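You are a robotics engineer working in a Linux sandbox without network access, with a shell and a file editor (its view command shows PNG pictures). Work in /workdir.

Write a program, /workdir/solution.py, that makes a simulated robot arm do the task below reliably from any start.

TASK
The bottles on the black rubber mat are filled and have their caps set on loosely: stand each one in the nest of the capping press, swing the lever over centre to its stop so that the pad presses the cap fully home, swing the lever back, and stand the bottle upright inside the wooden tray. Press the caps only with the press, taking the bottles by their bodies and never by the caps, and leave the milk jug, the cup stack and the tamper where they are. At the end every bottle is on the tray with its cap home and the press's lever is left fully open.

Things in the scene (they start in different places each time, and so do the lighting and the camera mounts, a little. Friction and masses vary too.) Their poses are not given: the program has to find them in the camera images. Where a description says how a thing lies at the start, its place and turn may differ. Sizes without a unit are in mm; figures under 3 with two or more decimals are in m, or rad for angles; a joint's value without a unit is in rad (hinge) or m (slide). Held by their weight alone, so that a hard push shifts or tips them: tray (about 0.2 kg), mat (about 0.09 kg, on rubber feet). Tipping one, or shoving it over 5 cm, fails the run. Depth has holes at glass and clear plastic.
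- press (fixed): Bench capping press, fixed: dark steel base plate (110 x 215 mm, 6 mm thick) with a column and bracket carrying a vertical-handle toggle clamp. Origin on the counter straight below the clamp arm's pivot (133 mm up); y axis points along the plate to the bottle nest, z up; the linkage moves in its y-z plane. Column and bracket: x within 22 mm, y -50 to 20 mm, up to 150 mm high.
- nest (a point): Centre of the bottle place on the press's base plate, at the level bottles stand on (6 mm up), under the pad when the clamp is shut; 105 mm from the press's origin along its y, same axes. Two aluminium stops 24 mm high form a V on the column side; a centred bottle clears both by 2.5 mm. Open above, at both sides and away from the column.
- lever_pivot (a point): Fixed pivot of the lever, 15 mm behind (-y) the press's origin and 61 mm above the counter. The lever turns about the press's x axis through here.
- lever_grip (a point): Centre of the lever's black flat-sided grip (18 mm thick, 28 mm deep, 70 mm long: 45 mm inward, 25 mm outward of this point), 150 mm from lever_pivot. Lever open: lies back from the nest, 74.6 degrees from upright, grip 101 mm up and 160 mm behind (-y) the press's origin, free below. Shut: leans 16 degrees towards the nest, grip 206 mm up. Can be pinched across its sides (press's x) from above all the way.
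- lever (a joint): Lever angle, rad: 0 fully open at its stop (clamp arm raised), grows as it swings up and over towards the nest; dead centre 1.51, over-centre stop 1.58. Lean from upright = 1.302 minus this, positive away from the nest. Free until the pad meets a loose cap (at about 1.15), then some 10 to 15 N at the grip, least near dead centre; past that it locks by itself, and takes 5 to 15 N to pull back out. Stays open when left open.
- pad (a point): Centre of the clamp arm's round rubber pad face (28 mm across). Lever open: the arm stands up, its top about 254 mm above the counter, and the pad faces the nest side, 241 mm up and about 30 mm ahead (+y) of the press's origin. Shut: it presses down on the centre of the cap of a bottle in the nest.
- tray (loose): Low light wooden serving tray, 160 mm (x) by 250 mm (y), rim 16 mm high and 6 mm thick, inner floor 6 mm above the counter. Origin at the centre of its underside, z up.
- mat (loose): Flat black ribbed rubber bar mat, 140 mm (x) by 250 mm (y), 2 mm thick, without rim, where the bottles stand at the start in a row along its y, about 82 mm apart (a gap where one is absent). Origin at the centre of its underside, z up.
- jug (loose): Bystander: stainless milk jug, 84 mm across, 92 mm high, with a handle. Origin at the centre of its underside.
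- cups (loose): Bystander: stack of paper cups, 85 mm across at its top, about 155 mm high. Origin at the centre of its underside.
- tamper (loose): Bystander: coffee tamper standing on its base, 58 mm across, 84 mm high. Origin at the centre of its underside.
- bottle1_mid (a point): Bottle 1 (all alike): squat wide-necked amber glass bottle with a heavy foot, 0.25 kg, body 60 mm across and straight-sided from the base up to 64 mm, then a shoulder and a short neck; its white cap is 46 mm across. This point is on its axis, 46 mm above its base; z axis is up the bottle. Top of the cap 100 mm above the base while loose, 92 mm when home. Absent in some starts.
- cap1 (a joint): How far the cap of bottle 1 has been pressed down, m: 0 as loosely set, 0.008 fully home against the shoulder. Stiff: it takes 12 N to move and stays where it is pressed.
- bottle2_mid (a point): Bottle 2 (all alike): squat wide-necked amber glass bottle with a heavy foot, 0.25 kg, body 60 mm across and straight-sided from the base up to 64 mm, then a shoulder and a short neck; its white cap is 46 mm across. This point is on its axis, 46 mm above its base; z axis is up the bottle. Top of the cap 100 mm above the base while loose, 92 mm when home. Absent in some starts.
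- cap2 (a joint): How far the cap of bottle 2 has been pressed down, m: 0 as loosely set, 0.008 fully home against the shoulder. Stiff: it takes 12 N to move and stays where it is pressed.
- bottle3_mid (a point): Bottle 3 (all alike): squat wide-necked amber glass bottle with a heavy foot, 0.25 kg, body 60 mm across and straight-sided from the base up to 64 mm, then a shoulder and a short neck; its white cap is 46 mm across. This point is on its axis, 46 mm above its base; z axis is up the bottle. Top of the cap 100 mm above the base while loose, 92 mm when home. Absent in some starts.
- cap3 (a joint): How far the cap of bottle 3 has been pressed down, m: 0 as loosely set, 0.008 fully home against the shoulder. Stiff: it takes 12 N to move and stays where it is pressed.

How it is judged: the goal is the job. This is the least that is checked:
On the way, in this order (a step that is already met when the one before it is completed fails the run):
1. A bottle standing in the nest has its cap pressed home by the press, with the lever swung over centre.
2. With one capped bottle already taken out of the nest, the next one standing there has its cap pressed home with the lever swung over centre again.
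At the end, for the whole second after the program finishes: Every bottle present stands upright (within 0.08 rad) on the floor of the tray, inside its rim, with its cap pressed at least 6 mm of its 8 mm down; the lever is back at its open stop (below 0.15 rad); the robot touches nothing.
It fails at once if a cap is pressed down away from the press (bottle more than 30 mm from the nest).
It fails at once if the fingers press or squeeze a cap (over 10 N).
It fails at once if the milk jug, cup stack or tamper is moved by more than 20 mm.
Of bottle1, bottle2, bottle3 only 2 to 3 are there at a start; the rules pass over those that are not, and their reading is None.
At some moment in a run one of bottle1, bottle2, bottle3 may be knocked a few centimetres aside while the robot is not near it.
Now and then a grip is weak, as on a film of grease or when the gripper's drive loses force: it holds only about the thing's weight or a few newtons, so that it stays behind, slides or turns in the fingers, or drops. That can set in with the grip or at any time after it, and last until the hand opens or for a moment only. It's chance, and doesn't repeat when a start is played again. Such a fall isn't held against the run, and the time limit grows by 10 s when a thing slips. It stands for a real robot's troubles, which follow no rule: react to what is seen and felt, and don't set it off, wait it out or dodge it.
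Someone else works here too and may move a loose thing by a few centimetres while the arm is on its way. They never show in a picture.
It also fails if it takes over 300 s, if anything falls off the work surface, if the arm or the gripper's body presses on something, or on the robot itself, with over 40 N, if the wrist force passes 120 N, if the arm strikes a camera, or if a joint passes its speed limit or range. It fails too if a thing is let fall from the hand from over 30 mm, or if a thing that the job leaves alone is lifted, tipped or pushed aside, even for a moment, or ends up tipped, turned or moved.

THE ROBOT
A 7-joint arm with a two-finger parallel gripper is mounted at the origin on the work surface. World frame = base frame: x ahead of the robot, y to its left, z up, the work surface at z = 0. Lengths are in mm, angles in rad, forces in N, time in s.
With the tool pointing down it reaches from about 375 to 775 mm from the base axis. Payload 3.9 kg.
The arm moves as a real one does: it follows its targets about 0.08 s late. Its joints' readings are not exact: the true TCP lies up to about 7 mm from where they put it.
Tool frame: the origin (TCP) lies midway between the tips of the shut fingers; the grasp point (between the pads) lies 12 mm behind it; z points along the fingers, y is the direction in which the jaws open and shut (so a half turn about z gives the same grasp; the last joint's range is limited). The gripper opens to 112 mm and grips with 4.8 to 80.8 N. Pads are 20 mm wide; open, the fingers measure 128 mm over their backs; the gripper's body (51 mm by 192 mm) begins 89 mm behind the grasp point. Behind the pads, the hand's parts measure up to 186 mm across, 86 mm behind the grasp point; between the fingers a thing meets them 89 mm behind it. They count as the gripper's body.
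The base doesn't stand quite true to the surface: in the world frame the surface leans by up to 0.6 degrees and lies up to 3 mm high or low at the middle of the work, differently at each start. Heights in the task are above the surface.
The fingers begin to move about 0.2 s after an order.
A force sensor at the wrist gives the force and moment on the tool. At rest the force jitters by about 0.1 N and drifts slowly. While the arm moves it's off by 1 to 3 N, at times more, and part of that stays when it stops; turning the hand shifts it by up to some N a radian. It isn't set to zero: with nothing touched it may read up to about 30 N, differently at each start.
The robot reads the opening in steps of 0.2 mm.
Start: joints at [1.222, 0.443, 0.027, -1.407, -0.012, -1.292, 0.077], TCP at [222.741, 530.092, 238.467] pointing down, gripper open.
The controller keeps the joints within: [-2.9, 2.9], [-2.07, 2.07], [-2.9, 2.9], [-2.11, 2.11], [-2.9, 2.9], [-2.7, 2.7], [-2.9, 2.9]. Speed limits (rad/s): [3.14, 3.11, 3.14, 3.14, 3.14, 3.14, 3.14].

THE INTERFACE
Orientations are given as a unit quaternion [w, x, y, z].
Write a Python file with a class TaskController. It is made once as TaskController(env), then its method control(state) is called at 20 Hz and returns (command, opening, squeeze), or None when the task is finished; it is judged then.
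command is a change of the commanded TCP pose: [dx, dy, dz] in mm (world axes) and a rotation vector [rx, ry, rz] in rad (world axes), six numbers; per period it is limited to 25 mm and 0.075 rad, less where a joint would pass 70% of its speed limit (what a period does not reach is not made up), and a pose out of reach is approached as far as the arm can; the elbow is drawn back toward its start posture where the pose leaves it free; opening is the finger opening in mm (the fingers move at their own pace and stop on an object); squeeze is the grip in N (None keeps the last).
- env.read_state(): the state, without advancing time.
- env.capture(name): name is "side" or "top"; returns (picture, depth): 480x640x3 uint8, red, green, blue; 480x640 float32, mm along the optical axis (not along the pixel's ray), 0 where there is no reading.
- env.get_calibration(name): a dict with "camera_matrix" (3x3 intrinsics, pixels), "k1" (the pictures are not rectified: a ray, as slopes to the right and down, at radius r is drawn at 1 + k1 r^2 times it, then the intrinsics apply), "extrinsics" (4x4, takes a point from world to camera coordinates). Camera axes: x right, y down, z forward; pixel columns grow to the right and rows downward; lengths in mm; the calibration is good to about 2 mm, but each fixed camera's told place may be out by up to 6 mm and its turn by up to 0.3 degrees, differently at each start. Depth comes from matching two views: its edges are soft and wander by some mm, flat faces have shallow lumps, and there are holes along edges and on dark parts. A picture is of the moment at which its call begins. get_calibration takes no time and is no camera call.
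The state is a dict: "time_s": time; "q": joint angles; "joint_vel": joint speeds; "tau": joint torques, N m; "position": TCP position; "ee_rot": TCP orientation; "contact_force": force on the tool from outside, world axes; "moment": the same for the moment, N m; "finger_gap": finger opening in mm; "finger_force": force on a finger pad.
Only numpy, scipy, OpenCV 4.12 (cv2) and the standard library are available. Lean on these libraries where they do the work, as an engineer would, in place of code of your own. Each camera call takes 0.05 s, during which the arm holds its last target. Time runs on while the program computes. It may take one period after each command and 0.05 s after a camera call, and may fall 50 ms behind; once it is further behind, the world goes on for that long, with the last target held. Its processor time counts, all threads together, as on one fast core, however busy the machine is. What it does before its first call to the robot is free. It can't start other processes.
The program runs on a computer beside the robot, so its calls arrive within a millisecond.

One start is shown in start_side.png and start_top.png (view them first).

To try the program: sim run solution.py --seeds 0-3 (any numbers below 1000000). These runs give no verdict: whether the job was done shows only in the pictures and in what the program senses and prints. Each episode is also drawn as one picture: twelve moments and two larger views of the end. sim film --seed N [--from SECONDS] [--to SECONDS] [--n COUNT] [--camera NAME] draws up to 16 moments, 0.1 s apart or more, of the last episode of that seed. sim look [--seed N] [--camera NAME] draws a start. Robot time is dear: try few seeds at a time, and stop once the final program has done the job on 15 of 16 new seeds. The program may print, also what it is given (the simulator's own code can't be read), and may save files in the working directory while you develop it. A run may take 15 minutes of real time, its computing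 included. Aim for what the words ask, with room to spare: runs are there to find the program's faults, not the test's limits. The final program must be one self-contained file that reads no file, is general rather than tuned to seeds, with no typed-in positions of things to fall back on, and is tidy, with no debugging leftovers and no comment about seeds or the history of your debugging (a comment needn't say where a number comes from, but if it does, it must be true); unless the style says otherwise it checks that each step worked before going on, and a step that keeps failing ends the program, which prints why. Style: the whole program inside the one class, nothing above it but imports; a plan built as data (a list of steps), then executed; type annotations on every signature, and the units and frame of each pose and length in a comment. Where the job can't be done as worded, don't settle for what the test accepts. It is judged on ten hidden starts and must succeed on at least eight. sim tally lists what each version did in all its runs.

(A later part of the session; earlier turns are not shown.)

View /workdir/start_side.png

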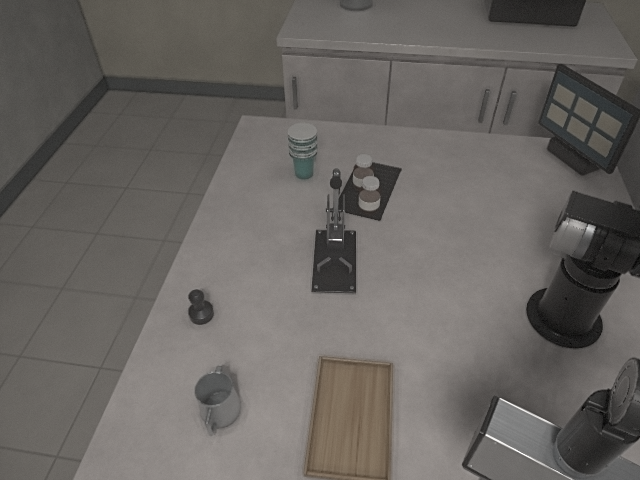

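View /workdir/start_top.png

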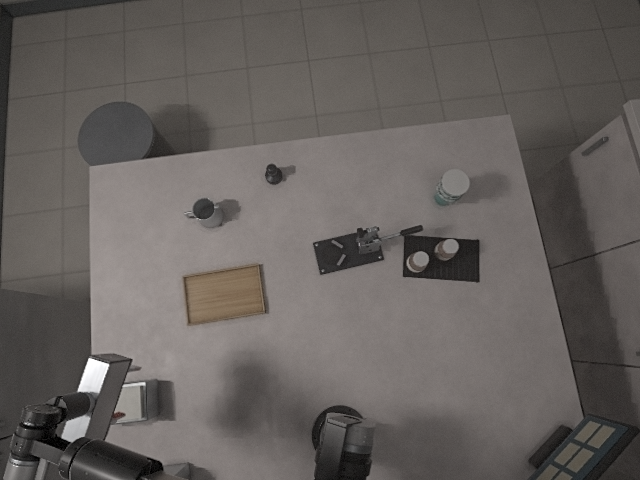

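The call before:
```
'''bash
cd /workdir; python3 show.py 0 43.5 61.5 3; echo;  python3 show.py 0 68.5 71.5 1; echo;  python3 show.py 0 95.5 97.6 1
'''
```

```text
43.50 ever/grip_lever/descend/move [  -0.8 -161.6  179.2] e [ 0.8  2.0 -9.3] F [ 0.1  0.3  0.8] g59.9 f0.0 a0.458 r196.1
43.65 ever/grip_lever/descend/move [  -0.7 -161.5  168.9] e [  0.7   1.9 -13.0] F [ 0.1  0.5  0.4] g59.9 f0.0 a0.417 r189.3
43.80 ever/grip_lever/descend/move [  -0.9 -161.1  152.6] e [  0.9   1.5 -12.8] F [ 1.0  1.3 -0.1] g59.9 f0.0 a0.348 r179.1
43.95 ever/grip_lever/descend/move [  -0.9 -160.8  135.6] e [  0.9   1.1 -11.9] F [ 0.8 -0.4 -0.5] g59.9 f0.0 a0.268 r169.6
44.10 ever/grip_lever/descend/move [  -0.9 -161.2  119.6] e [  0.9   1.6 -12.0] F [ 0.6 -0.0  0.5] g59.9 f0.0 a0.181 r162.4
44.25 ever/grip_lever/descend/move [  -1.3 -162.3  104.0] e [ 1.3  2.7 -8.4] F [-0.0  1.0 -0.3] g59.9 f0.0 a0.088 r157.2
44.40 ever/grip_lever/descend/move [  -1.4 -161.9   93.1] e [ 1.4  2.3 -3.6] F [-0.6  0.6 -0.3] g59.9 f0.0 a0.023 r153.3
44.55 grip_lever/descend/move/wait [  -1.0 -161.0   88.6] e [ 1.0  1.4  0.2] F [-0.1  0.4 -0.3] g59.9 f0.0 a-0.004 r151.3
44.70 ver/grip_lever/resting_force [  -0.9 -160.7   88.5] e [ 0.9  1.1  0.3] F [ 0.1  0.5 -0.1] g59.9 f0.0 a-0.004 r151.0
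44.85 lever/grip_lever/set_fingers [  -0.9 -160.7   88.5] e [ 0.9  1.1  0.3] F [ 0.0  0.4  0.2] g59.9 f0.0 a-0.004 r150.9
45.00 lever/grip_lever/set_fingers [  -0.9 -161.0   88.5] e [ 0.9  1.3  0.3] F [ 0.1  0.4 -0.1] g59.9 f0.0 a-0.004 r151.2
45.15 lever/grip_lever/set_fingers [  -0.9 -161.0   88.5] e [ 0.9  1.4  0.3] F [-0.1  0.4  0.0] g52.2 f0.0 a-0.004 r151.2
45.30 lever/grip_lever/set_fingers [  -0.9 -161.0   88.5] e [ 0.9  1.3  0.3] F [ 0.1  0.4  0.1] g34.2 f0.0 a-0.004 r151.2
45.45 lever/grip_lever/set_fingers [  -0.3 -161.0   88.5] e [ 0.3  1.4  0.3] F [ 0.2  1.1 -0.8] g18.0 f34.9 a-0.004 r151.2
45.60 shut_lever/swing [  -0.3 -161.0   88.5] e [ 0.0  0.1  0.5] F [ 0.2  1.6  0.6] g18.0 f34.9 a-0.004 r151.2
45.75 shut_lever/swing [  -0.3 -161.0   88.5] e [-0.0  1.5  5.1] F [ 0.3  1.8  0.7] g18.0 f34.9 a-0.004 r151.2
45.90 shut_lever/swing [  -0.5 -160.6   90.2] e [  0.6   4.3  12.4] F [ 11.4   5.0 -10.7] g18.0 f34.9 a0.007 r151.3
46.05 shut_lever/swing [  -0.5 -157.8   99.0] e [  1.3   7.4  16.5] F [ 9.1  3.3 -4.5] g18.0 f35.0 a0.068 r151.3
46.20 shut_lever/swing [  -0.6 -152.2  113.0] e [  1.9   9.6  16.3] F [ 8.3  1.3 -6.1] g18.0 f35.0 a0.168 r151.3
46.35 shut_lever/swing [  -0.8 -144.7  126.9] e [  2.3  11.3  15.4] F [ 6.2 -0.0 -5.2] g18.0 f35.0 a0.272 r151.3
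46.50 shut_lever/swing [  -0.9 -136.0  139.6] e [  2.6  12.9  14.5] F [ 4.7 -0.6 -3.9] g18.0 f35.0 a0.374 r151.2
46.65 shut_lever/swing [  -1.0 -125.8  151.6] e [  2.8  11.0  10.4] F [ 3.8 -1.3 -4.6] g18.0 f35.0 a0.478 r151.0
46.80 shut_lever/swing [  -1.0 -116.2  160.8] e [ 2.8  6.8  5.8] F [-0.1 -1.1 -4.4] g18.0 f35.1 a0.566 r150.8
46.95 shut_lever/swing [  -1.1 -110.2  165.8] e [ 2.9  4.3  3.4] F [-1.3 -0.4 -6.1] g18.0 f35.0 a0.618 r150.7
47.10 shut_lever/swing [  -1.1 -106.8  168.4] e [ 2.8  3.1  2.2] F [-4.2  0.4 -7.4] g18.0 f35.0 a0.647 r150.6
47.25 shut_lever/swing [  -1.1 -104.7  169.9] e [ 2.6  2.5  1.4] F [-5.7  0.1 -7.1] g18.0 f35.0 a0.664 r150.6
47.40 shut_lever/swing [  -1.1 -103.5  170.8] e [ 2.4  2.3  1.0] F [-5.5 -0.5 -6.8] g18.0 f35.0 a0.674 r150.5
47.55 shut_lever/swing [  -1.1 -102.5  171.5] e [ 2.1  2.4  0.8] F [-5.8 -0.4 -6.5] g18.0 f35.0 a0.682 r150.5
47.70 shut_lever/swing/wait [  -1.1 -101.5  172.2] e [ 2.0  1.7  0.3] F [-6.1  0.2 -6.5] g18.0 f35.0 a0.690 r150.5
48.05 shut_lever/swing [  -1.1 -101.2  172.4] e [-0.2  1.4  0.7] F [-5.6 -0.0 -8.3] g18.0 f35.0 a0.692 r150.5
48.20 shut_lever/swing [ -1.1 -99.0 173.9] e [-0.1  5.0  1.7] F [ -0.4   3.4 -13.4] g18.0 f34.9 a0.710 r150.5
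48.35 shut_lever/swing [ -1.1 -93.5 177.3] e [-0.3  9.2  3.4] F [-3.4  0.6 -7.3] g18.0 f35.0 a0.753 r150.5
48.50 shut_lever/swing [ -1.2 -83.8 182.6] e [-0.2 13.2  4.4] F [ 2.8 -1.9 -2.8] g18.0 f35.0 a0.827 r150.3
48.65 shut_lever/swing [ -1.3 -69.1 188.9] e [  0.0  13.3   3.2] F [ 3.7 -1.0 -1.9] g18.0 f35.0 a0.933 r150.0
48.80 shut_lever/swing [ -1.4 -53.3 193.7] e [ 0.2  6.9  0.7] F [ 4.4 -2.0 -0.7] g18.0 f35.0 a1.043 r149.7
48.95 shut_lever/swing [ -1.4 -45.4 195.4] e [ 0.3  5.6  0.3] F [ 4.1 -2.5  1.4] g18.0 f35.0 a1.097 r149.5
49.10 shut_lever/swing [ -1.4 -40.0 196.3] e [ 0.5  6.8  0.3] F [ 4.0 -2.6  1.9] g18.0 f35.0 a1.134 r149.4
49.25 shut_lever/swing [ -1.5 -33.8 197.0] e [ 0.6  7.3  0.3] F [ 4.1 -4.7  0.1] g18.0 f35.0 a1.175 r149.2
49.40 shut_lever/swing [ -1.5 -28.3 197.5] e [ 0.8  8.4  0.2] F [ 4.8 -6.5 -1.1] g18.0 f35.0 a1.213 r149.1
49.55 shut_lever/swing [ -1.5 -22.5 197.7] e [ 1.0  9.3  0.0] F [ 5.0 -7.2 -0.6] g18.0 f35.0 a1.252 r148.9
49.70 shut_lever/swing [ -1.5 -15.6 197.8] e [ 1.1  9.1 -0.3] F [ 4.1 -5.6  0.1] g18.0 f35.0 a1.298 r148.8
49.85 shut_lever/swing [ -1.5  -8.4 197.6] e [ 1.2  8.6 -0.8] F [ 4.0 -6.0 -6.9] g18.0 f35.0 a1.346 r148.7
50.00 shut_lever/swing [ -1.6  -1.5 197.3] e [ 1.6  8.1 -2.8] F [  9.5  -7.6 -26.2] g18.0 f35.0 a1.393 r148.9
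50.15 shut_lever/swing [ -1.5   4.7 196.7] e [ 2.0  7.1 -5.6] F [  6.1  -7.4 -25.7] g18.0 f35.0 a1.434 r149.0
50.30 shut_lever/swing [ -1.5   9.8 195.8] e [ 1.9  5.2 -6.5] F [  1.5  -5.4 -11.5] g18.0 f35.0 a1.469 r148.9
50.45 shut_lever/swing [ -1.5  13.1 195.2] e [ 1.9  3.8 -7.0] F [ 0.5 -4.3 -7.8] g18.0 f35.0 a1.492 r148.9
50.60 shut_lever/swing [ -1.5  15.6 194.6] e [ 1.7  2.5 -6.3] F [-6.1  0.1 11.7] g18.0 f35.0 a1.509 r148.8
50.75 shut_lever/swing [ -1.5  17.5 194.2] e [ 1.5  1.8 -5.8] F [-5.0 -0.6  7.4] g18.0 f35.0 a1.522 r148.7
50.90 shut_lever/swing [ -1.5  18.8 193.9] e [ 1.4  1.5 -5.6] F [-3.5 -0.9  4.2] g18.0 f35.0 a1.531 r148.7
51.05 shut_lever/swing [ -1.5  20.3 193.5] e [ 1.3  1.3 -4.9] F [-4.7 -0.1  7.9] g18.0 f35.0 a1.542 r148.7
51.20 shut_lever/swing [ -1.5  21.6 193.1] e [ 1.1  1.1 -4.7] F [-4.5 -0.6  4.6] g18.0 f35.0 a1.551 r148.7
51.35 shut_lever/swing [ -1.5  23.0 192.8] e [ 1.0  0.8 -4.3] F [-4.0  0.1  6.8] g18.0 f35.0 a1.560 r148.7
51.50 shut_lever/swing [ -1.5  24.2 192.4] e [ 0.9  0.6 -4.1] F [-3.8 -0.5  4.8] g18.0 f35.0 a1.569 r148.7
51.65 shut_lever/swing [ -1.5  25.6 192.0] e [ 0.8  0.4 -3.8] F [-3.6 -0.2  5.9] g18.0 f35.0 a1.578 r148.6
51.80 shut_lever/swing [ -1.5  26.0 191.9] e [ 0.8  1.0 -3.9] F [-3.1 -6.4  6.5] g18.0 f35.0 a1.582 r148.6
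51.95 shut_lever/swing [ -1.5  26.0 191.9] e [ 0.8  2.1 -4.0] F [-2.6 -8.1  7.6] g18.0 f34.9 a1.582 r148.6
52.10 shut_lever/swing [ -1.5  26.1 191.9] e [ 0.8  3.2 -4.2] F [ -2.2 -10.9   9.0] g18.0 f34.9 a1.582 r148.6
52.25 shut_lever/swing [ -1.5  26.1 191.8] e [ 0.8  4.2 -4.4] F [ -1.9 -13.4   9.6] g18.0 f34.9 a1.582 r148.6
52.40 shut_lever/swing [ -1.5  26.1 191.8] e [ 0.8  5.3 -4.5] F [ -2.0 -15.2  10.5] g18.0 f34.9 a1.582 r148.6
52.55 shut_lever/swing [ -1.5  26.1 191.8] e [ 0.8  6.4 -4.7] F [ -1.4 -17.3  11.3] g18.0 f34.9 a1.582 r148.6
52.70 shut_lever/swing/move [ -1.5  26.1 191.8] e [ 0.5  4.3 -3.1] F [ -1.6 -18.9  11.9] g18.0 f34.9 a1.582 r148.6
52.85 shut_lever/swing/move [ -1.5  26.1 191.8] e [ 0.0 -0.4  0.2] F [ -1.7 -14.8  11.4] g18.0 f34.9 a1.582 r148.6
53.00 shut_lever/swing/move/wait [ -1.5  26.0 191.8] e [ 0.0 -0.4  0.2] F [-1.0 -7.8 12.2] g18.0 f35.0 a1.581 r148.6
53.15 shut_lever/set_fingers [ -1.5  26.0 191.8] e [ 0.0 -0.4  0.2] F [-1.0 -7.7 12.0] g18.0 f35.0 a1.581 r148.6
53.30 shut_lever/set_fingers [ -1.5  26.0 191.8] e [ 0.0 -0.4  0.2] F [-0.9 -9.0 12.2] g18.0 f35.0 a1.582 r148.6
53.45 shut_lever/set_fingers [ -2.1  28.9 191.2] e [ 0.6 -3.2  0.8] F [-0.2  0.1 -0.9] g31.6 f0.0 a1.601 r148.8
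53.60 shut_lever/set_fingers [ -2.5  29.0 191.3] e [ 1.0 -3.3  0.7] F [ 0.1  0.5 -0.2] g50.1 f0.0 a1.602 r148.9
53.75 shut_lever/set_fingers [ -2.8  27.8 191.3] e [ 1.3 -2.2  0.7] F [ 0.7  0.2  0.2] g59.4 f0.0 a1.594 r148.6
53.90 ver/grip_lever/resting_force [ -3.0  25.5 191.4] e [ 1.5  0.1  0.6] F [ 0.4  0.3  0.0] g59.9 f0.0 a1.579 r148.0
54.45 lever/grip_lever/set_fingers [ -2.3  24.6 192.0] e [ 0.8  1.0 -0.0] F [ 0.0  0.5  0.0] g59.9 f0.0 a1.572 r148.4
54.60 lever/grip_lever/set_fingers [ -2.2  24.5 192.1] e [ 0.7  1.2 -0.1] F [ 0.0  0.4  0.0] g59.9 f0.0 a1.571 r148.4
54.75 lever/grip_lever/set_fingers [ -2.2  24.3 192.1] e [ 0.7  1.3 -0.1] F [ 0.0  0.4 -0.0] g52.2 f0.0 a1.570 r148.4
54.90 lever/grip_lever/set_fingers [ -2.2  24.2 192.1] e [ 0.7  1.4 -0.1] F [ 0.0  0.4  0.1] g34.2 f0.0 a1.569 r148.4
55.05 lever/grip_lever/set_fingers [ -1.6  24.1 192.2] e [ 0.1  1.5 -0.3] F [  7.0  -1.1 -12.8] g18.0 f34.9 a1.569 r148.5
55.20 open_lever/swing [ -1.6  24.1 192.2] e [ 0.1 -0.6 -0.1] F [  6.8  -1.3 -11.0] g18.0 f34.9 a1.569 r148.5
55.35 open_lever/swing [ -1.5  23.4 192.4] e [ 0.2 -4.4  0.6] F [ 1.1  2.8 -0.1] g18.0 f34.9 a1.563 r148.4
55.50 open_lever/swing [ -1.5  20.2 193.1] e [ 0.2 -7.7  1.5] F [-0.9  7.8  7.8] g18.0 f35.0 a1.542 r148.4
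55.65 open_lever/swing [ -1.5  13.9 194.5] e [ 0.2 -7.8  2.2] F [-3.1  7.9 13.6] g18.0 f35.0 a1.498 r148.3
55.80 open_lever/swing [ -1.5   6.8 195.7] e [ 0.2 -7.3  2.9] F [-2.6  6.8 14.6] g18.0 f35.0 a1.449 r148.3
55.95 open_lever/swing [ -1.5  -0.6 196.6] e [ 0.2 -6.5  3.0] F [-1.3  5.0  8.5] g18.0 f35.0 a1.399 r148.3
56.10 open_lever/swing [ -1.5  -8.0 197.3] e [ 0.2 -6.0  3.0] F [-0.3  3.4  6.8] g18.0 f35.0 a1.349 r148.4
56.25 open_lever/swing [ -1.5 -14.9 197.6] e [ 0.2 -5.8  2.7] F [ 0.0  3.9  4.1] g18.0 f35.0 a1.302 r148.6
56.40 open_lever/swing [ -1.5 -21.6 197.6] e [ 0.2 -6.0  2.3] F [ 3.1  4.6 -0.7] g18.0 f35.0 a1.258 r148.8
56.55 open_lever/swing [ -1.5 -27.6 197.4] e [ 0.6 -6.7  1.1] F [  8.4   6.2 -13.2] g18.0 f35.0 a1.217 r149.0
56.70 open_lever/swing [ -1.5 -33.0 197.2] e [ 0.9 -7.7 -1.3] F [  5.5   7.8 -25.9] g18.0 f35.0 a1.181 r149.3
56.85 open_lever/swing [ -1.4 -38.7 196.6] e [ 0.9 -8.2 -3.9] F [  2.7   7.4 -18.0] g18.0 f35.0 a1.143 r149.4
57.00 open_lever/swing [ -1.3 -45.9 195.4] e [ 0.8 -7.2 -5.2] F [ 0.2  6.1 -9.2] g18.0 f35.0 a1.094 r149.6
57.15 open_lever/swing [ -1.3 -52.8 193.9] e [ 0.8 -9.3 -6.9] F [-1.2  6.2 -5.1] g18.0 f35.0 a1.047 r149.8
57.30 open_lever/swing [ -1.2 -63.0 191.1] e [  0.7 -12.2  -9.4] F [-1.6  5.4 -1.7] g18.0 f35.0 a0.976 r150.0
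57.45 open_lever/swing [ -1.2 -77.1 185.9] e [  0.6 -11.7 -11.2] F [-2.4  5.6  0.1] g18.0 f35.0 a0.876 r150.3
57.60 open_lever/swing [ -1.1 -92.0 178.4] e [  0.5  -9.6 -12.1] F [-3.5  1.7  7.4] g18.0 f35.0 a0.765 r150.5
57.75 open_lever/swing [  -1.0 -106.2  169.0] e [  0.4  -7.3 -12.2] F [-4.0 -0.2  6.2] g18.0 f35.0 a0.652 r150.7
57.90 open_lever/swing [  -0.9 -118.1  159.1] e [  0.3  -6.3 -13.1] F [-2.9 -0.9  6.5] g18.0 f35.0 a0.549 r150.9
58.05 open_lever/swing [  -0.8 -129.0  148.0] e [  0.2  -5.1 -14.0] F [-1.9 -1.3  5.6] g18.0 f35.0 a0.446 r151.0
58.20 open_lever/swing [  -0.7 -138.6  135.9] e [  0.1  -3.8 -14.7] F [-2.2 -1.3  4.5] g18.0 f35.0 a0.344 r151.1
58.35 open_lever/swing [  -0.6 -146.8  122.9] e [ -0.1  -1.3 -12.6] F [-1.9 -2.0  5.7] g18.0 f35.0 a0.243 r151.1
58.50 open_lever/swing [  -0.5 -152.5  111.7] e [-0.1  1.2 -8.2] F [-0.0 -4.8  4.3] g18.0 f35.0 a0.159 r151.1
58.65 open_lever/swing [  -0.4 -155.5  104.3] e [-0.2  2.3 -5.0] F [ 1.8 -4.7  4.6] g18.0 f35.0 a0.106 r151.0
58.80 open_lever/swing [  -0.4 -157.1  100.2] e [-0.2  2.7 -3.5] F [ 2.3 -3.4  4.6] g18.0 f35.0 a0.077 r151.0
58.95 open_lever/swing [  -0.4 -158.0   97.6] e [-0.2  2.9 -2.5] F [ 3.7 -2.6  3.6] g18.0 f35.0 a0.059 r151.0
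59.10 open_lever/swing [  -0.4 -158.5   96.0] e [-0.0  3.0 -2.0] F [ 4.9 -2.4  3.6] g18.0 f35.0 a0.048 r151.0
59.25 open_lever/swing [  -0.4 -158.8   94.9] e [ 0.1  3.0 -2.0] F [ 4.2 -2.2  3.6] g18.0 f35.0 a0.040 r151.0
59.40 open_lever/swing [  -0.4 -159.2   93.8] e [ 0.1  2.9 -1.9] F [ 4.1 -3.0  3.6] g18.0 f35.0 a0.032 r151.0
59.55 open_lever/swing [  -0.4 -159.5   92.7] e [ 0.2  2.8 -1.8] F [ 4.0 -2.7  3.5] g18.0 f35.0 a0.025 r151.0
59.70 open_lever/swing [  -0.4 -159.8   91.6] e [ 0.3  2.7 -1.7] F [ 4.1 -2.9  3.4] g18.0 f35.0 a0.017 r151.0
59.85 open_lever/swing [  -0.4 -160.2   90.5] e [ 0.4  2.6 -1.7] F [ 3.8 -3.2  3.7] g18.0 f35.0 a0.010 r151.0
60.00 open_lever/swing [  -0.4 -160.5   89.3] e [ 0.5  2.5 -1.6] F [ 4.1 -2.8  3.4] g18.0 f35.0 a0.002 r150.9
60.15 open_lever/swing [  -0.4 -160.8   88.2] e [ 0.5  2.4 -1.5] F [ 3.4 -3.2  3.5] g18.0 f35.0 a-0.006 r150.9
60.30 open_lever/swing [  -0.4 -161.0   87.1] e [ 0.6  2.3 -1.5] F [ 3.6 -3.2  3.2] g18.0 f35.0 a-0.013 r150.9
60.45 open_lever/swing/move [  -0.3 -161.2   86.7] e [-0.0  0.2  0.5] F [  2.3   1.2  12.3] g18.0 f35.0 a-0.016 r150.9
60.60 open_lever/swing/move/wait [  -0.3 -161.2   86.7] e [-0.0  0.2  0.6] F [-0.8  5.8 20.7] g18.0 f35.1 a-0.017 r151.0
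60.75 open_lever/set_fingers [  -0.3 -161.2   86.7] e [-0.0  0.2  0.6] F [-1.2  5.2 20.8] g18.0 f35.1 a-0.017 r150.9
60.90 open_lever/set_fingers [  -0.3 -161.2   86.7] e [-0.0  0.2  0.6] F [-0.6  4.3 20.4] g18.0 f35.1 a-0.017 r150.9
61.05 open_lever/set_fingers [  -1.5 -161.9   85.9] e [ 1.2  0.9  1.3] F [ 0.0  0.5 -0.3] g31.6 f0.0 a-0.023 r151.5
61.20 open_lever/set_fingers [  -2.0 -162.2   85.9] e [ 1.7  1.3  1.3] F [-0.0  0.3  0.0] g50.1 f0.0 a-0.023 r151.8
61.35 open_lever/set_fingers [  -2.0 -161.9   85.9] e [ 1.7  0.9  1.4] F [ 0.2  0.5 -0.0] g59.4 f0.0 a-0.023 r151.5
61.50 open_lever/rise/move [  -2.1 -161.9   85.9] e [ 1.7  0.9  2.8] F [ 0.0  0.3 -0.2] g59.9 f0.0 a-0.023 r151.5

68.52 unload/pick/descend/move [-19.8 136.6  86.2] e [  0.3  -0.0 -10.9] F [ 0.3  0.2 -0.3] g95.9 f0.0 a2.632 r156.1
68.57 unload/pick/descend/move [-19.9 136.6  80.9] e [  0.3  -0.0 -10.7] F [-0.1  0.8  0.3] g95.9 f0.0 a2.666 r154.9
68.62 unload/pick/descend/move [-19.9 136.6  75.6] e [  0.3  -0.0 -10.7] F [ 0.0  0.3  0.4] g95.9 f0.0 a2.699 r153.9
68.67 unload/pick/descend/move [-19.9 136.6  70.5] e [  0.3  -0.0 -10.7] F [-0.4  0.4  0.2] g95.9 f0.0 a2.732 r153.1
68.72 unload/pick/descend/move [-19.8 136.6  65.3] e [  0.3  -0.0 -10.8] F [-0.1  1.0  0.3] g95.9 f0.0 a2.766 r152.5
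68.77 unload/pick/descend/move [-19.8 136.6  60.2] e [  0.3  -0.1 -10.1] F [-0.1  0.6 -0.7] g95.9 f0.0 a2.799 r152.0
68.82 unload/pick/descend/move [-19.8 136.6  55.0] e [ 0.3 -0.0 -8.6] F [ 0.7  1.0 -0.9] g95.9 f0.0 a2.833 r151.7
68.87 unload/pick/descend/move [-20.0 136.6  50.2] e [ 0.4 -0.0 -6.8] F [ 1.1  1.0 -0.3] g95.9 f0.0 a2.865 r151.6
68.92 unload/pick/descend/move [-20.1 136.5  46.1] e [ 0.6  0.0 -4.9] F [-0.1  1.4 -0.2] g95.9 f0.0 a2.892 r151.6
68.97 unload/pick/descend/move [-20.2 136.5  42.8] e [ 0.6  0.0 -3.0] F [ 0.9  0.4  0.0] g95.9 f0.0 a2.914 r151.7
69.02 unload/pick/descend/move [-20.2 136.5  40.3] e [ 0.6  0.0 -1.3] F [ 0.3  0.7 -0.0] g95.9 f0.0 a2.930 r151.8
69.07 nload/pick/descend/move/wait [-20.1 136.5  38.7] e [ 0.6  0.0  0.3] F [ 0.4  0.6 -0.3] g95.9 f0.0 a2.941 r151.9
69.12 nload/pick/descend/move/wait [-20.1 136.6  37.8] e [ 0.5  0.0  1.2] F [ 0.1  0.7 -0.4] g95.9 f0.0 a2.947 r152.0
69.17 nload/pick/descend/move/wait [-20.0 136.6  37.6] e [ 0.5  0.0  1.4] F [ 0.0  0.5 -0.3] g95.9 f0.0 a2.948 r152.0
69.22 nload/pick/descend/move/wait [-20.1 136.5  37.7] e [ 0.5  0.0  1.3] F [ 0.0  0.5 -0.2] g95.9 f0.0 a2.948 r152.0
69.27 unload/pick/set_fingers [-20.1 136.5  37.7] e [ 0.6  0.0  1.3] F [ 0.1  0.2 -0.0] g95.9 f0.0 a2.947 r151.9
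69.32 unload/pick/set_fingers [-20.2 136.5  37.7] e [ 0.6  0.1  1.3] F [ 0.1  0.3 -0.1] g95.9 f0.0 a2.947 r151.9
69.37 unload/pick/set_fingers [-20.2 136.5  37.7] e [ 0.7  0.1  1.3] F [ 0.1  0.4  0.2] g95.9 f0.0 a2.947 r151.9
69.42 unload/pick/set_fingers [-20.3 136.5  37.7] e [ 0.7  0.1  1.3] F [ 0.1  0.5  0.0] g95.9 f0.0 a2.947 r151.9
69.47 unload/pick/set_fingers [-20.3 136.5  37.8] e [ 0.8  0.1  1.2] F [ 0.2  0.4  0.0] g95.9 f0.0 a2.947 r151.9
69.52 unload/pick/set_fingers [-20.4 136.4  37.8] e [ 0.8  0.1  1.2] F [-0.1  0.7  0.3] g93.4 f0.0 a2.947 r151.9
69.57 unload/pick/set_fingers [-20.4 136.4  37.8] e [ 0.9  0.1  1.2] F [-0.0  0.4 -0.2] g88.2 f0.0 a2.947 r151.8
69.62 unload/pick/set_fingers [-20.5 136.4  37.8] e [ 0.9  0.2  1.2] F [-0.1  0.4  0.0] g82.4 f0.0 a2.947 r151.8
69.67 unload/pick/set_fingers [-20.5 136.4  37.8] e [ 1.0  0.2  1.2] F [-0.0  0.3  0.1] g76.3 f0.0 a2.946 r151.8
69.72 unload/pick/set_fingers [-20.6 136.4  37.8] e [ 1.0  0.2  1.2] F [-0.1  0.5  0.1] g70.2 f0.0 a2.946 r151.8
69.77 unload/pick/set_fingers [-20.6 136.4  37.9] e [ 1.1  0.2  1.1] F [-0.1  0.3  0.3] g63.9 f0.2 a2.946 r151.8
69.82 unload/pick/set_fingers [-20.6 136.3  37.9] e [ 1.1  0.2  1.1] F [-0.1 -0.0 -0.5] g59.4 f34.9 a2.946 r151.7
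69.87 unload/pick/set_fingers [-20.7 136.3  37.9] e [ 1.1  0.2  1.1] F [ 0.5  0.5 -0.2] g59.4 f34.9 a2.946 r151.7
69.92 unload/pick/set_fingers [-20.7 136.3  37.9] e [ 1.2  0.2  1.1] F [ 0.2  0.3 -1.1] g59.4 f34.9 a2.946 r151.7
69.97 unload/pick/move [-20.7 136.3  37.9] e [ 1.2  0.2  2.0] F [-0.5  0.7  3.7] g59.4 f35.0 a2.946 r151.7
70.02 unload/pick/move [-20.6 136.4  37.8] e [ 1.0  0.2  3.9] F [-0.7  0.4  0.3] g59.7 f19.8 a2.946 r151.8
70.07 unload/pick/move [-20.3 136.5  38.0] e [ 0.8  0.1  6.4] F [-0.5 -0.0 -1.0] g59.7 f16.9 a2.945 r151.9
70.12 unload/pick/move [-19.9 136.7  38.4] e [ 0.4 -0.1  9.6] F [ 0.2  0.9 -1.5] g59.7 f16.6 a2.943 r152.1
70.17 unload/pick/move [-20.3 136.6  39.1] e [ 0.8 -0.0 13.4] F [ 0.3  0.9 -1.5] g59.7 f16.6 a2.938 r151.9
70.22 unload/pick/move [-21.2 136.4  40.7] e [  1.7   0.2  16.3] F [ 0.2  1.2 -3.1] g59.7 f16.5 a2.928 r151.6
70.27 unload/pick/move [-21.7 136.2  44.2] e [  2.2   0.3  17.3] F [-0.2  0.9 -2.4] g59.7 f16.5 a2.904 r151.3
70.32 unload/pick/move [-21.5 136.2  49.4] e [  2.0   0.3  16.6] F [-0.3  1.3 -1.8] g59.7 f16.5 a2.870 r151.2
70.37 unload/pick/move [-21.1 136.3  55.1] e [  1.5   0.3  14.5] F [-0.3  1.1 -0.8] g59.7 f16.5 a2.832 r151.4
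70.42 unload/pick/move [-20.5 136.4  60.9] e [  1.0   0.1  11.4] F [-0.3  0.2 -0.5] g59.4 f16.5 a2.795 r151.9
70.47 unload/pick/move [-20.0 136.6  66.0] e [ 0.4  0.0  8.1] F [-0.1  0.6 -0.7] g59.2 f16.5 a2.761 r152.5
70.52 unload/pick/move [-19.5 136.7  70.0] e [-0.0 -0.1  5.0] F [ 0.8  1.0  2.6] g57.8 f11.3 a2.735 r153.1
70.57 unload/pick/move/wait [-19.0 136.7  73.0] e [-0.6 -0.1  2.0] F [ 0.2  0.8  0.9] g54.8 f0.0 a2.716 r153.6
70.62 unload/pick/move/wait [-19.0 136.6  74.5] e [-0.5 -0.1  0.5] F [ 0.4 -0.1  0.7] g53.6 f0.0 a2.706 r153.8
70.67 unload/pick/move/wait [-19.3 136.7  74.8] e [-0.3 -0.2  0.2] F [ 0.2  0.1  0.4] g53.1 f0.0 a2.704 r153.9
70.72 unload/pick/move/wait [-19.4 136.8  74.8] e [-0.2 -0.2  0.2] F [ 0.3  0.6  0.1] g53.1 f0.0 a2.704 r153.9
70.77 let_go/wait [-19.4 136.8  74.8] e [-0.1 -0.2  0.2] F [ 0.4  0.5  0.0] g53.1 f0.0 a2.704 r153.9
70.82 let_go/wait [-19.5 136.7  74.8] e [-0.1 -0.2  0.2] F [ 0.3  0.3 -0.1] g53.1 f0.0 a2.704 r153.9
70.87 let_go/set_fingers [-19.5 136.7  74.8] e [-0.1 -0.2  0.2] F [ 0.3  0.3 -0.0] g53.1 f0.0 a2.704 r153.9
70.92 let_go/set_fingers [-19.5 136.7  74.8] e [-0.0 -0.2  0.2] F [ 0.2  0.2 -0.0] g52.9 f0.0 a2.704 r153.9
70.97 let_go/set_fingers [-19.5 136.7  74.8] e [-0.0 -0.1  0.2] F [ 0.1  0.3  0.2] g52.9 f0.0 a2.704 r153.9
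71.02 let_go/set_fingers [-19.6 136.7  74.8] e [ 0.0 -0.1  0.2] F [ 0.3  0.4  0.0] g52.9 f0.0 a2.704 r153.9
71.07 let_go/set_fingers [-19.6 136.7  74.9] e [ 0.0 -0.1  0.1] F [ 0.2  0.2 -0.1] g52.9 f0.0 a2.704 r153.9
71.12 let_go/set_fingers [-19.6 136.7  74.9] e [ 0.1 -0.1  0.1] F [ 0.2  0.4  0.0] g55.7 f0.0 a2.704 r153.9
71.17 let_go/set_fingers [-19.6 136.7  74.9] e [ 0.1 -0.1  0.1] F [ 0.1  0.4  0.0] g60.8 f0.0 a2.704 r153.9
71.22 let_go/set_fingers [-19.7 136.7  74.9] e [ 0.1 -0.1  0.1] F [ 0.3  0.3  0.1] g66.5 f0.0 a2.704 r153.8
71.27 let_go/set_fingers [-19.7 136.7  74.9] e [ 0.1 -0.1  0.1] F [ 0.3  0.4 -0.0] g72.5 f0.0 a2.704 r153.8
71.32 let_go/set_fingers [-19.7 136.6  74.9] e [ 0.2 -0.1  0.1] F [ 0.2  0.4 -0.1] g78.9 f0.0 a2.704 r153.8
71.37 let_go/set_fingers [-19.7 136.7  74.9] e [ 0.1 -0.1  0.1] F [ 0.0  0.1 -0.1] g85.2 f0.0 a2.703 r153.9
71.42 let_go/set_fingers [-19.4 136.7  75.1] e [-0.1 -0.2 -0.1] F [-0.2  0.3 -0.1] g91.3 f0.0 a2.702 r154.0
71.47 let_go/set_fingers [-19.3 136.8  75.2] e [-0.3 -0.2 -0.2] F [ 0.1  0.6  0.0] g94.3 f0.0 a2.702 r154.0

95.53 load/pick/descend/move [-230.4 -333.2   50.3] e [  0.1  -1.2 -10.8] F [ 0.8  0.8  0.4] g95.9 f0.0 a-0.265 r318.3
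95.58 load/pick/descend/move [-230.5 -333.1   46.0] e [ 0.2 -1.4 -9.1] F [ 0.9  1.2 -0.8] g95.9 f0.0 a-0.278 r318.1
95.63 load/pick/descend/move [-230.5 -333.0   42.4] e [ 0.2 -1.4 -7.5] F [ 0.0  1.1 -0.5] g95.9 f0.0 a-0.289 r318.1
95.68 load/pick/descend/move [-230.5 -333.0   39.6] e [ 0.2 -1.5 -5.9] F [ 0.5  0.4 -0.5] g95.9 f0.0 a-0.298 r318.2
95.73 load/pick/descend/move [-230.5 -333.0   37.5] e [ 0.2 -1.5 -4.5] F [-0.5  0.0 -0.2] g95.9 f0.0 a-0.305 r318.2
95.78 load/pick/descend/move/wait [-230.4 -333.0   36.0] e [ 0.1 -1.4 -3.0] F [-0.1  0.3 -0.1] g95.9 f0.0 a-0.310 r318.3
95.83 load/pick/descend/move/wait [-230.4 -333.0   35.2] e [ 0.0 -1.5 -2.2] F [-0.2  0.2 -0.1] g95.9 f0.0 a-0.312 r318.3
95.88 load/pick/descend/move/wait [-230.3 -333.0   35.1] e [-0.1 -1.5 -2.1] F [-0.3  0.3  0.3] g95.9 f0.0 a-0.313 r318.3
95.93 load/pick/descend/move/wait [-230.2 -332.9   35.0] e [-0.1 -1.6 -2.0] F [-0.0  0.4  0.2] g95.9 f0.0 a-0.313 r318.2
95.98 /pick/descend/move/trim_pose [-230.1 -332.8   34.9] e [-0.2 -1.7 -1.9] F [-0.0  0.2  0.3] g95.9 f0.0 a-0.313 r318.1
96.03 /pick/descend/move/trim_pose [-230.1 -332.7   34.9] e [-0.2 -1.8 -1.9] F [ 0.1  0.3  0.2] g95.9 f0.0 a-0.313 r318.0
96.08 /pick/descend/move/trim_pose [-230.1 -332.6   34.8] e [-0.2 -1.9 -1.8] F [-0.1  0.2  0.2] g95.9 f0.0 a-0.313 r317.9
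96.13 /pick/descend/move/trim_pose [-230.0 -332.5   34.7] e [-0.3 -2.0 -1.7] F [ 0.3  0.4  0.0] g95.9 f0.0 a-0.314 r317.8
96.18 /pick/descend/move/trim_pose [-230.0 -332.4   34.6] e [-0.3 -2.1 -1.6] F [ 0.3  0.4 -0.0] g95.9 f0.0 a-0.314 r317.7
96.23 /pick/descend/move/trim_pose [-230.0 -332.2   34.6] e [-0.3 -2.2 -1.6] F [ 0.3  0.1  0.2] g95.9 f0.0 a-0.314 r317.6
96.28 load/pick/set_fingers [-230.0 -332.1   34.5] e [-0.3 -2.3 -1.5] F [ 0.1  0.4 -0.1] g95.9 f0.0 a-0.315 r317.5
96.33 load/pick/set_fingers [-230.1 -332.3   34.5] e [-0.2 -2.2 -1.5] F [ 0.1  0.1 -0.1] g95.9 f0.0 a-0.315 r317.6
96.38 load/pick/set_fingers [-230.2 -332.4   34.4] e [-0.1 -2.1 -1.4] F [ 0.2  0.2  0.1] g95.9 f0.0 a-0.315 r317.8
96.43 load/pick/set_fingers [-230.3 -332.5   34.4] e [ 0.0 -2.0 -1.4] F [ 0.1  0.3  0.0] g95.9 f0.0 a-0.315 r317.8
96.48 load/pick/set_fingers [-230.4 -332.6   34.3] e [ 0.1 -1.9 -1.3] F [ 0.1  0.3  0.2] g95.9 f0.0 a-0.315 r317.9
96.53 load/pick/set_fingers [-230.5 -332.6   34.3] e [ 0.2 -1.9 -1.3] F [ 0.2  0.4  0.0] g93.4 f0.0 a-0.315 r317.9
96.58 load/pick/set_fingers [-230.5 -332.6   34.2] e [ 0.2 -1.9 -1.2] F [ 0.1  0.2  0.1] g88.2 f0.0 a-0.315 r318.0
96.63 load/pick/set_fingers [-230.6 -332.6   34.2] e [ 0.2 -1.8 -1.2] F [ 0.1  0.3  0.1] g82.4 f0.0 a-0.315 r318.0
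96.68 load/pick/set_fingers [-230.6 -332.7   34.1] e [ 0.3 -1.8 -1.1] F [ 0.0  0.3  0.0] g76.3 f0.0 a-0.316 r318.0
96.73 load/pick/set_fingers [-230.6 -332.7   34.1] e [ 0.3 -1.8 -1.1] F [ 0.2  0.4  0.1] g70.2 f0.0 a-0.316 r318.0
96.78 load/pick/set_fingers [-230.7 -332.7   34.0] e [ 0.3 -1.8 -1.0] F [ 0.3  0.4 -0.2] g63.9 f0.0 a-0.316 r318.0
96.83 load/pick/set_fingers [-230.4 -332.7   34.0] e [ 0.1 -1.7 -1.0] F [-0.3  0.6  1.8] g59.4 f35.0 a-0.316 r318.1
96.88 load/pick/set_fingers [-230.4 -332.8   34.1] e [ 0.1 -1.7 -1.1] F [ 0.4 -0.0 -2.5] g59.4 f34.9 a-0.316 r318.1
96.93 load/pick/set_fingers [-230.5 -332.7   34.2] e [ 0.2 -1.8 -1.2] F [ 0.0  0.3 -2.5] g59.4 f34.9 a-0.315 r318.0
96.98 load/pick/move [-230.6 -332.7   34.3] e [ 0.2 -1.8 -0.5] F [ 0.2  0.4 -2.7] g59.4 f34.9 a-0.315 r318.1
97.03 load/pick/move [-230.4 -332.8   34.6] e [ 0.1 -1.7  0.9] F [ 0.1  0.8 -2.3] g59.4 f35.0 a-0.314 r318.1
97.08 load/pick/move [-230.2 -333.0   35.2] e [-0.1 -1.5  2.8] F [ 0.1  0.6 -2.7] g59.2 f35.0 a-0.312 r318.3
97.13 let_go/wait [-230.0 -332.8   36.3] e [-0.3 -1.6  1.7] F [ 0.4  1.4 -0.2] g56.4 f0.0 a-0.309 r318.1
97.18 let_go/wait [-230.3 -332.9   38.2] e [ 0.0 -1.6 -0.2] F [ 0.7  0.7  0.3] g54.3 f0.0 a-0.303 r318.1
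97.23 let_go/set_fingers [-230.7 -332.6   39.6] e [ 0.4 -1.9 -1.6] F [-0.7  2.2 -0.7] g53.4 f0.3 a-0.298 r317.7
97.28 let_go/set_fingers [-230.7 -332.7   40.2] e [ 0.4 -1.8 -2.2] F [ 0.3  0.6 -0.0] g53.1 f0.0 a-0.296 r317.8
97.33 let_go/set_fingers [-230.9 -332.9   40.3] e [ 0.6 -1.6 -2.2] F [ 0.4  0.2 -0.1] g53.1 f0.0 a-0.296 r318.0
97.38 let_go/set_fingers [-231.1 -332.8   40.3] e [ 0.8 -1.6 -2.2] F [ 0.0  0.1 -0.3] g53.1 f0.0 a-0.296 r318.0
97.43 let_go/set_fingers [-231.2 -332.7   40.2] e [ 0.8 -1.8 -2.2] F [ 0.1  0.4  0.1] g53.1 f0.0 a-0.296 r317.8
97.48 let_go/set_fingers [-231.1 -332.6   40.2] e [ 0.8 -1.9 -2.2] F [ 0.3  0.5  0.1] g55.7 f0.0 a-0.297 r317.7
97.53 let_go/set_fingers [-231.1 -332.5   40.2] e [ 0.8 -2.0 -2.1] F [ 0.1  0.3 -0.2] g60.8 f0.0 a-0.297 r317.6
97.58 let_go/set_fingers [-230.9 -332.6   40.3] e [ 0.6 -1.9 -2.2] F [-0.2  0.3 -0.2] g66.5 f0.0 a-0.296 r317.8
```

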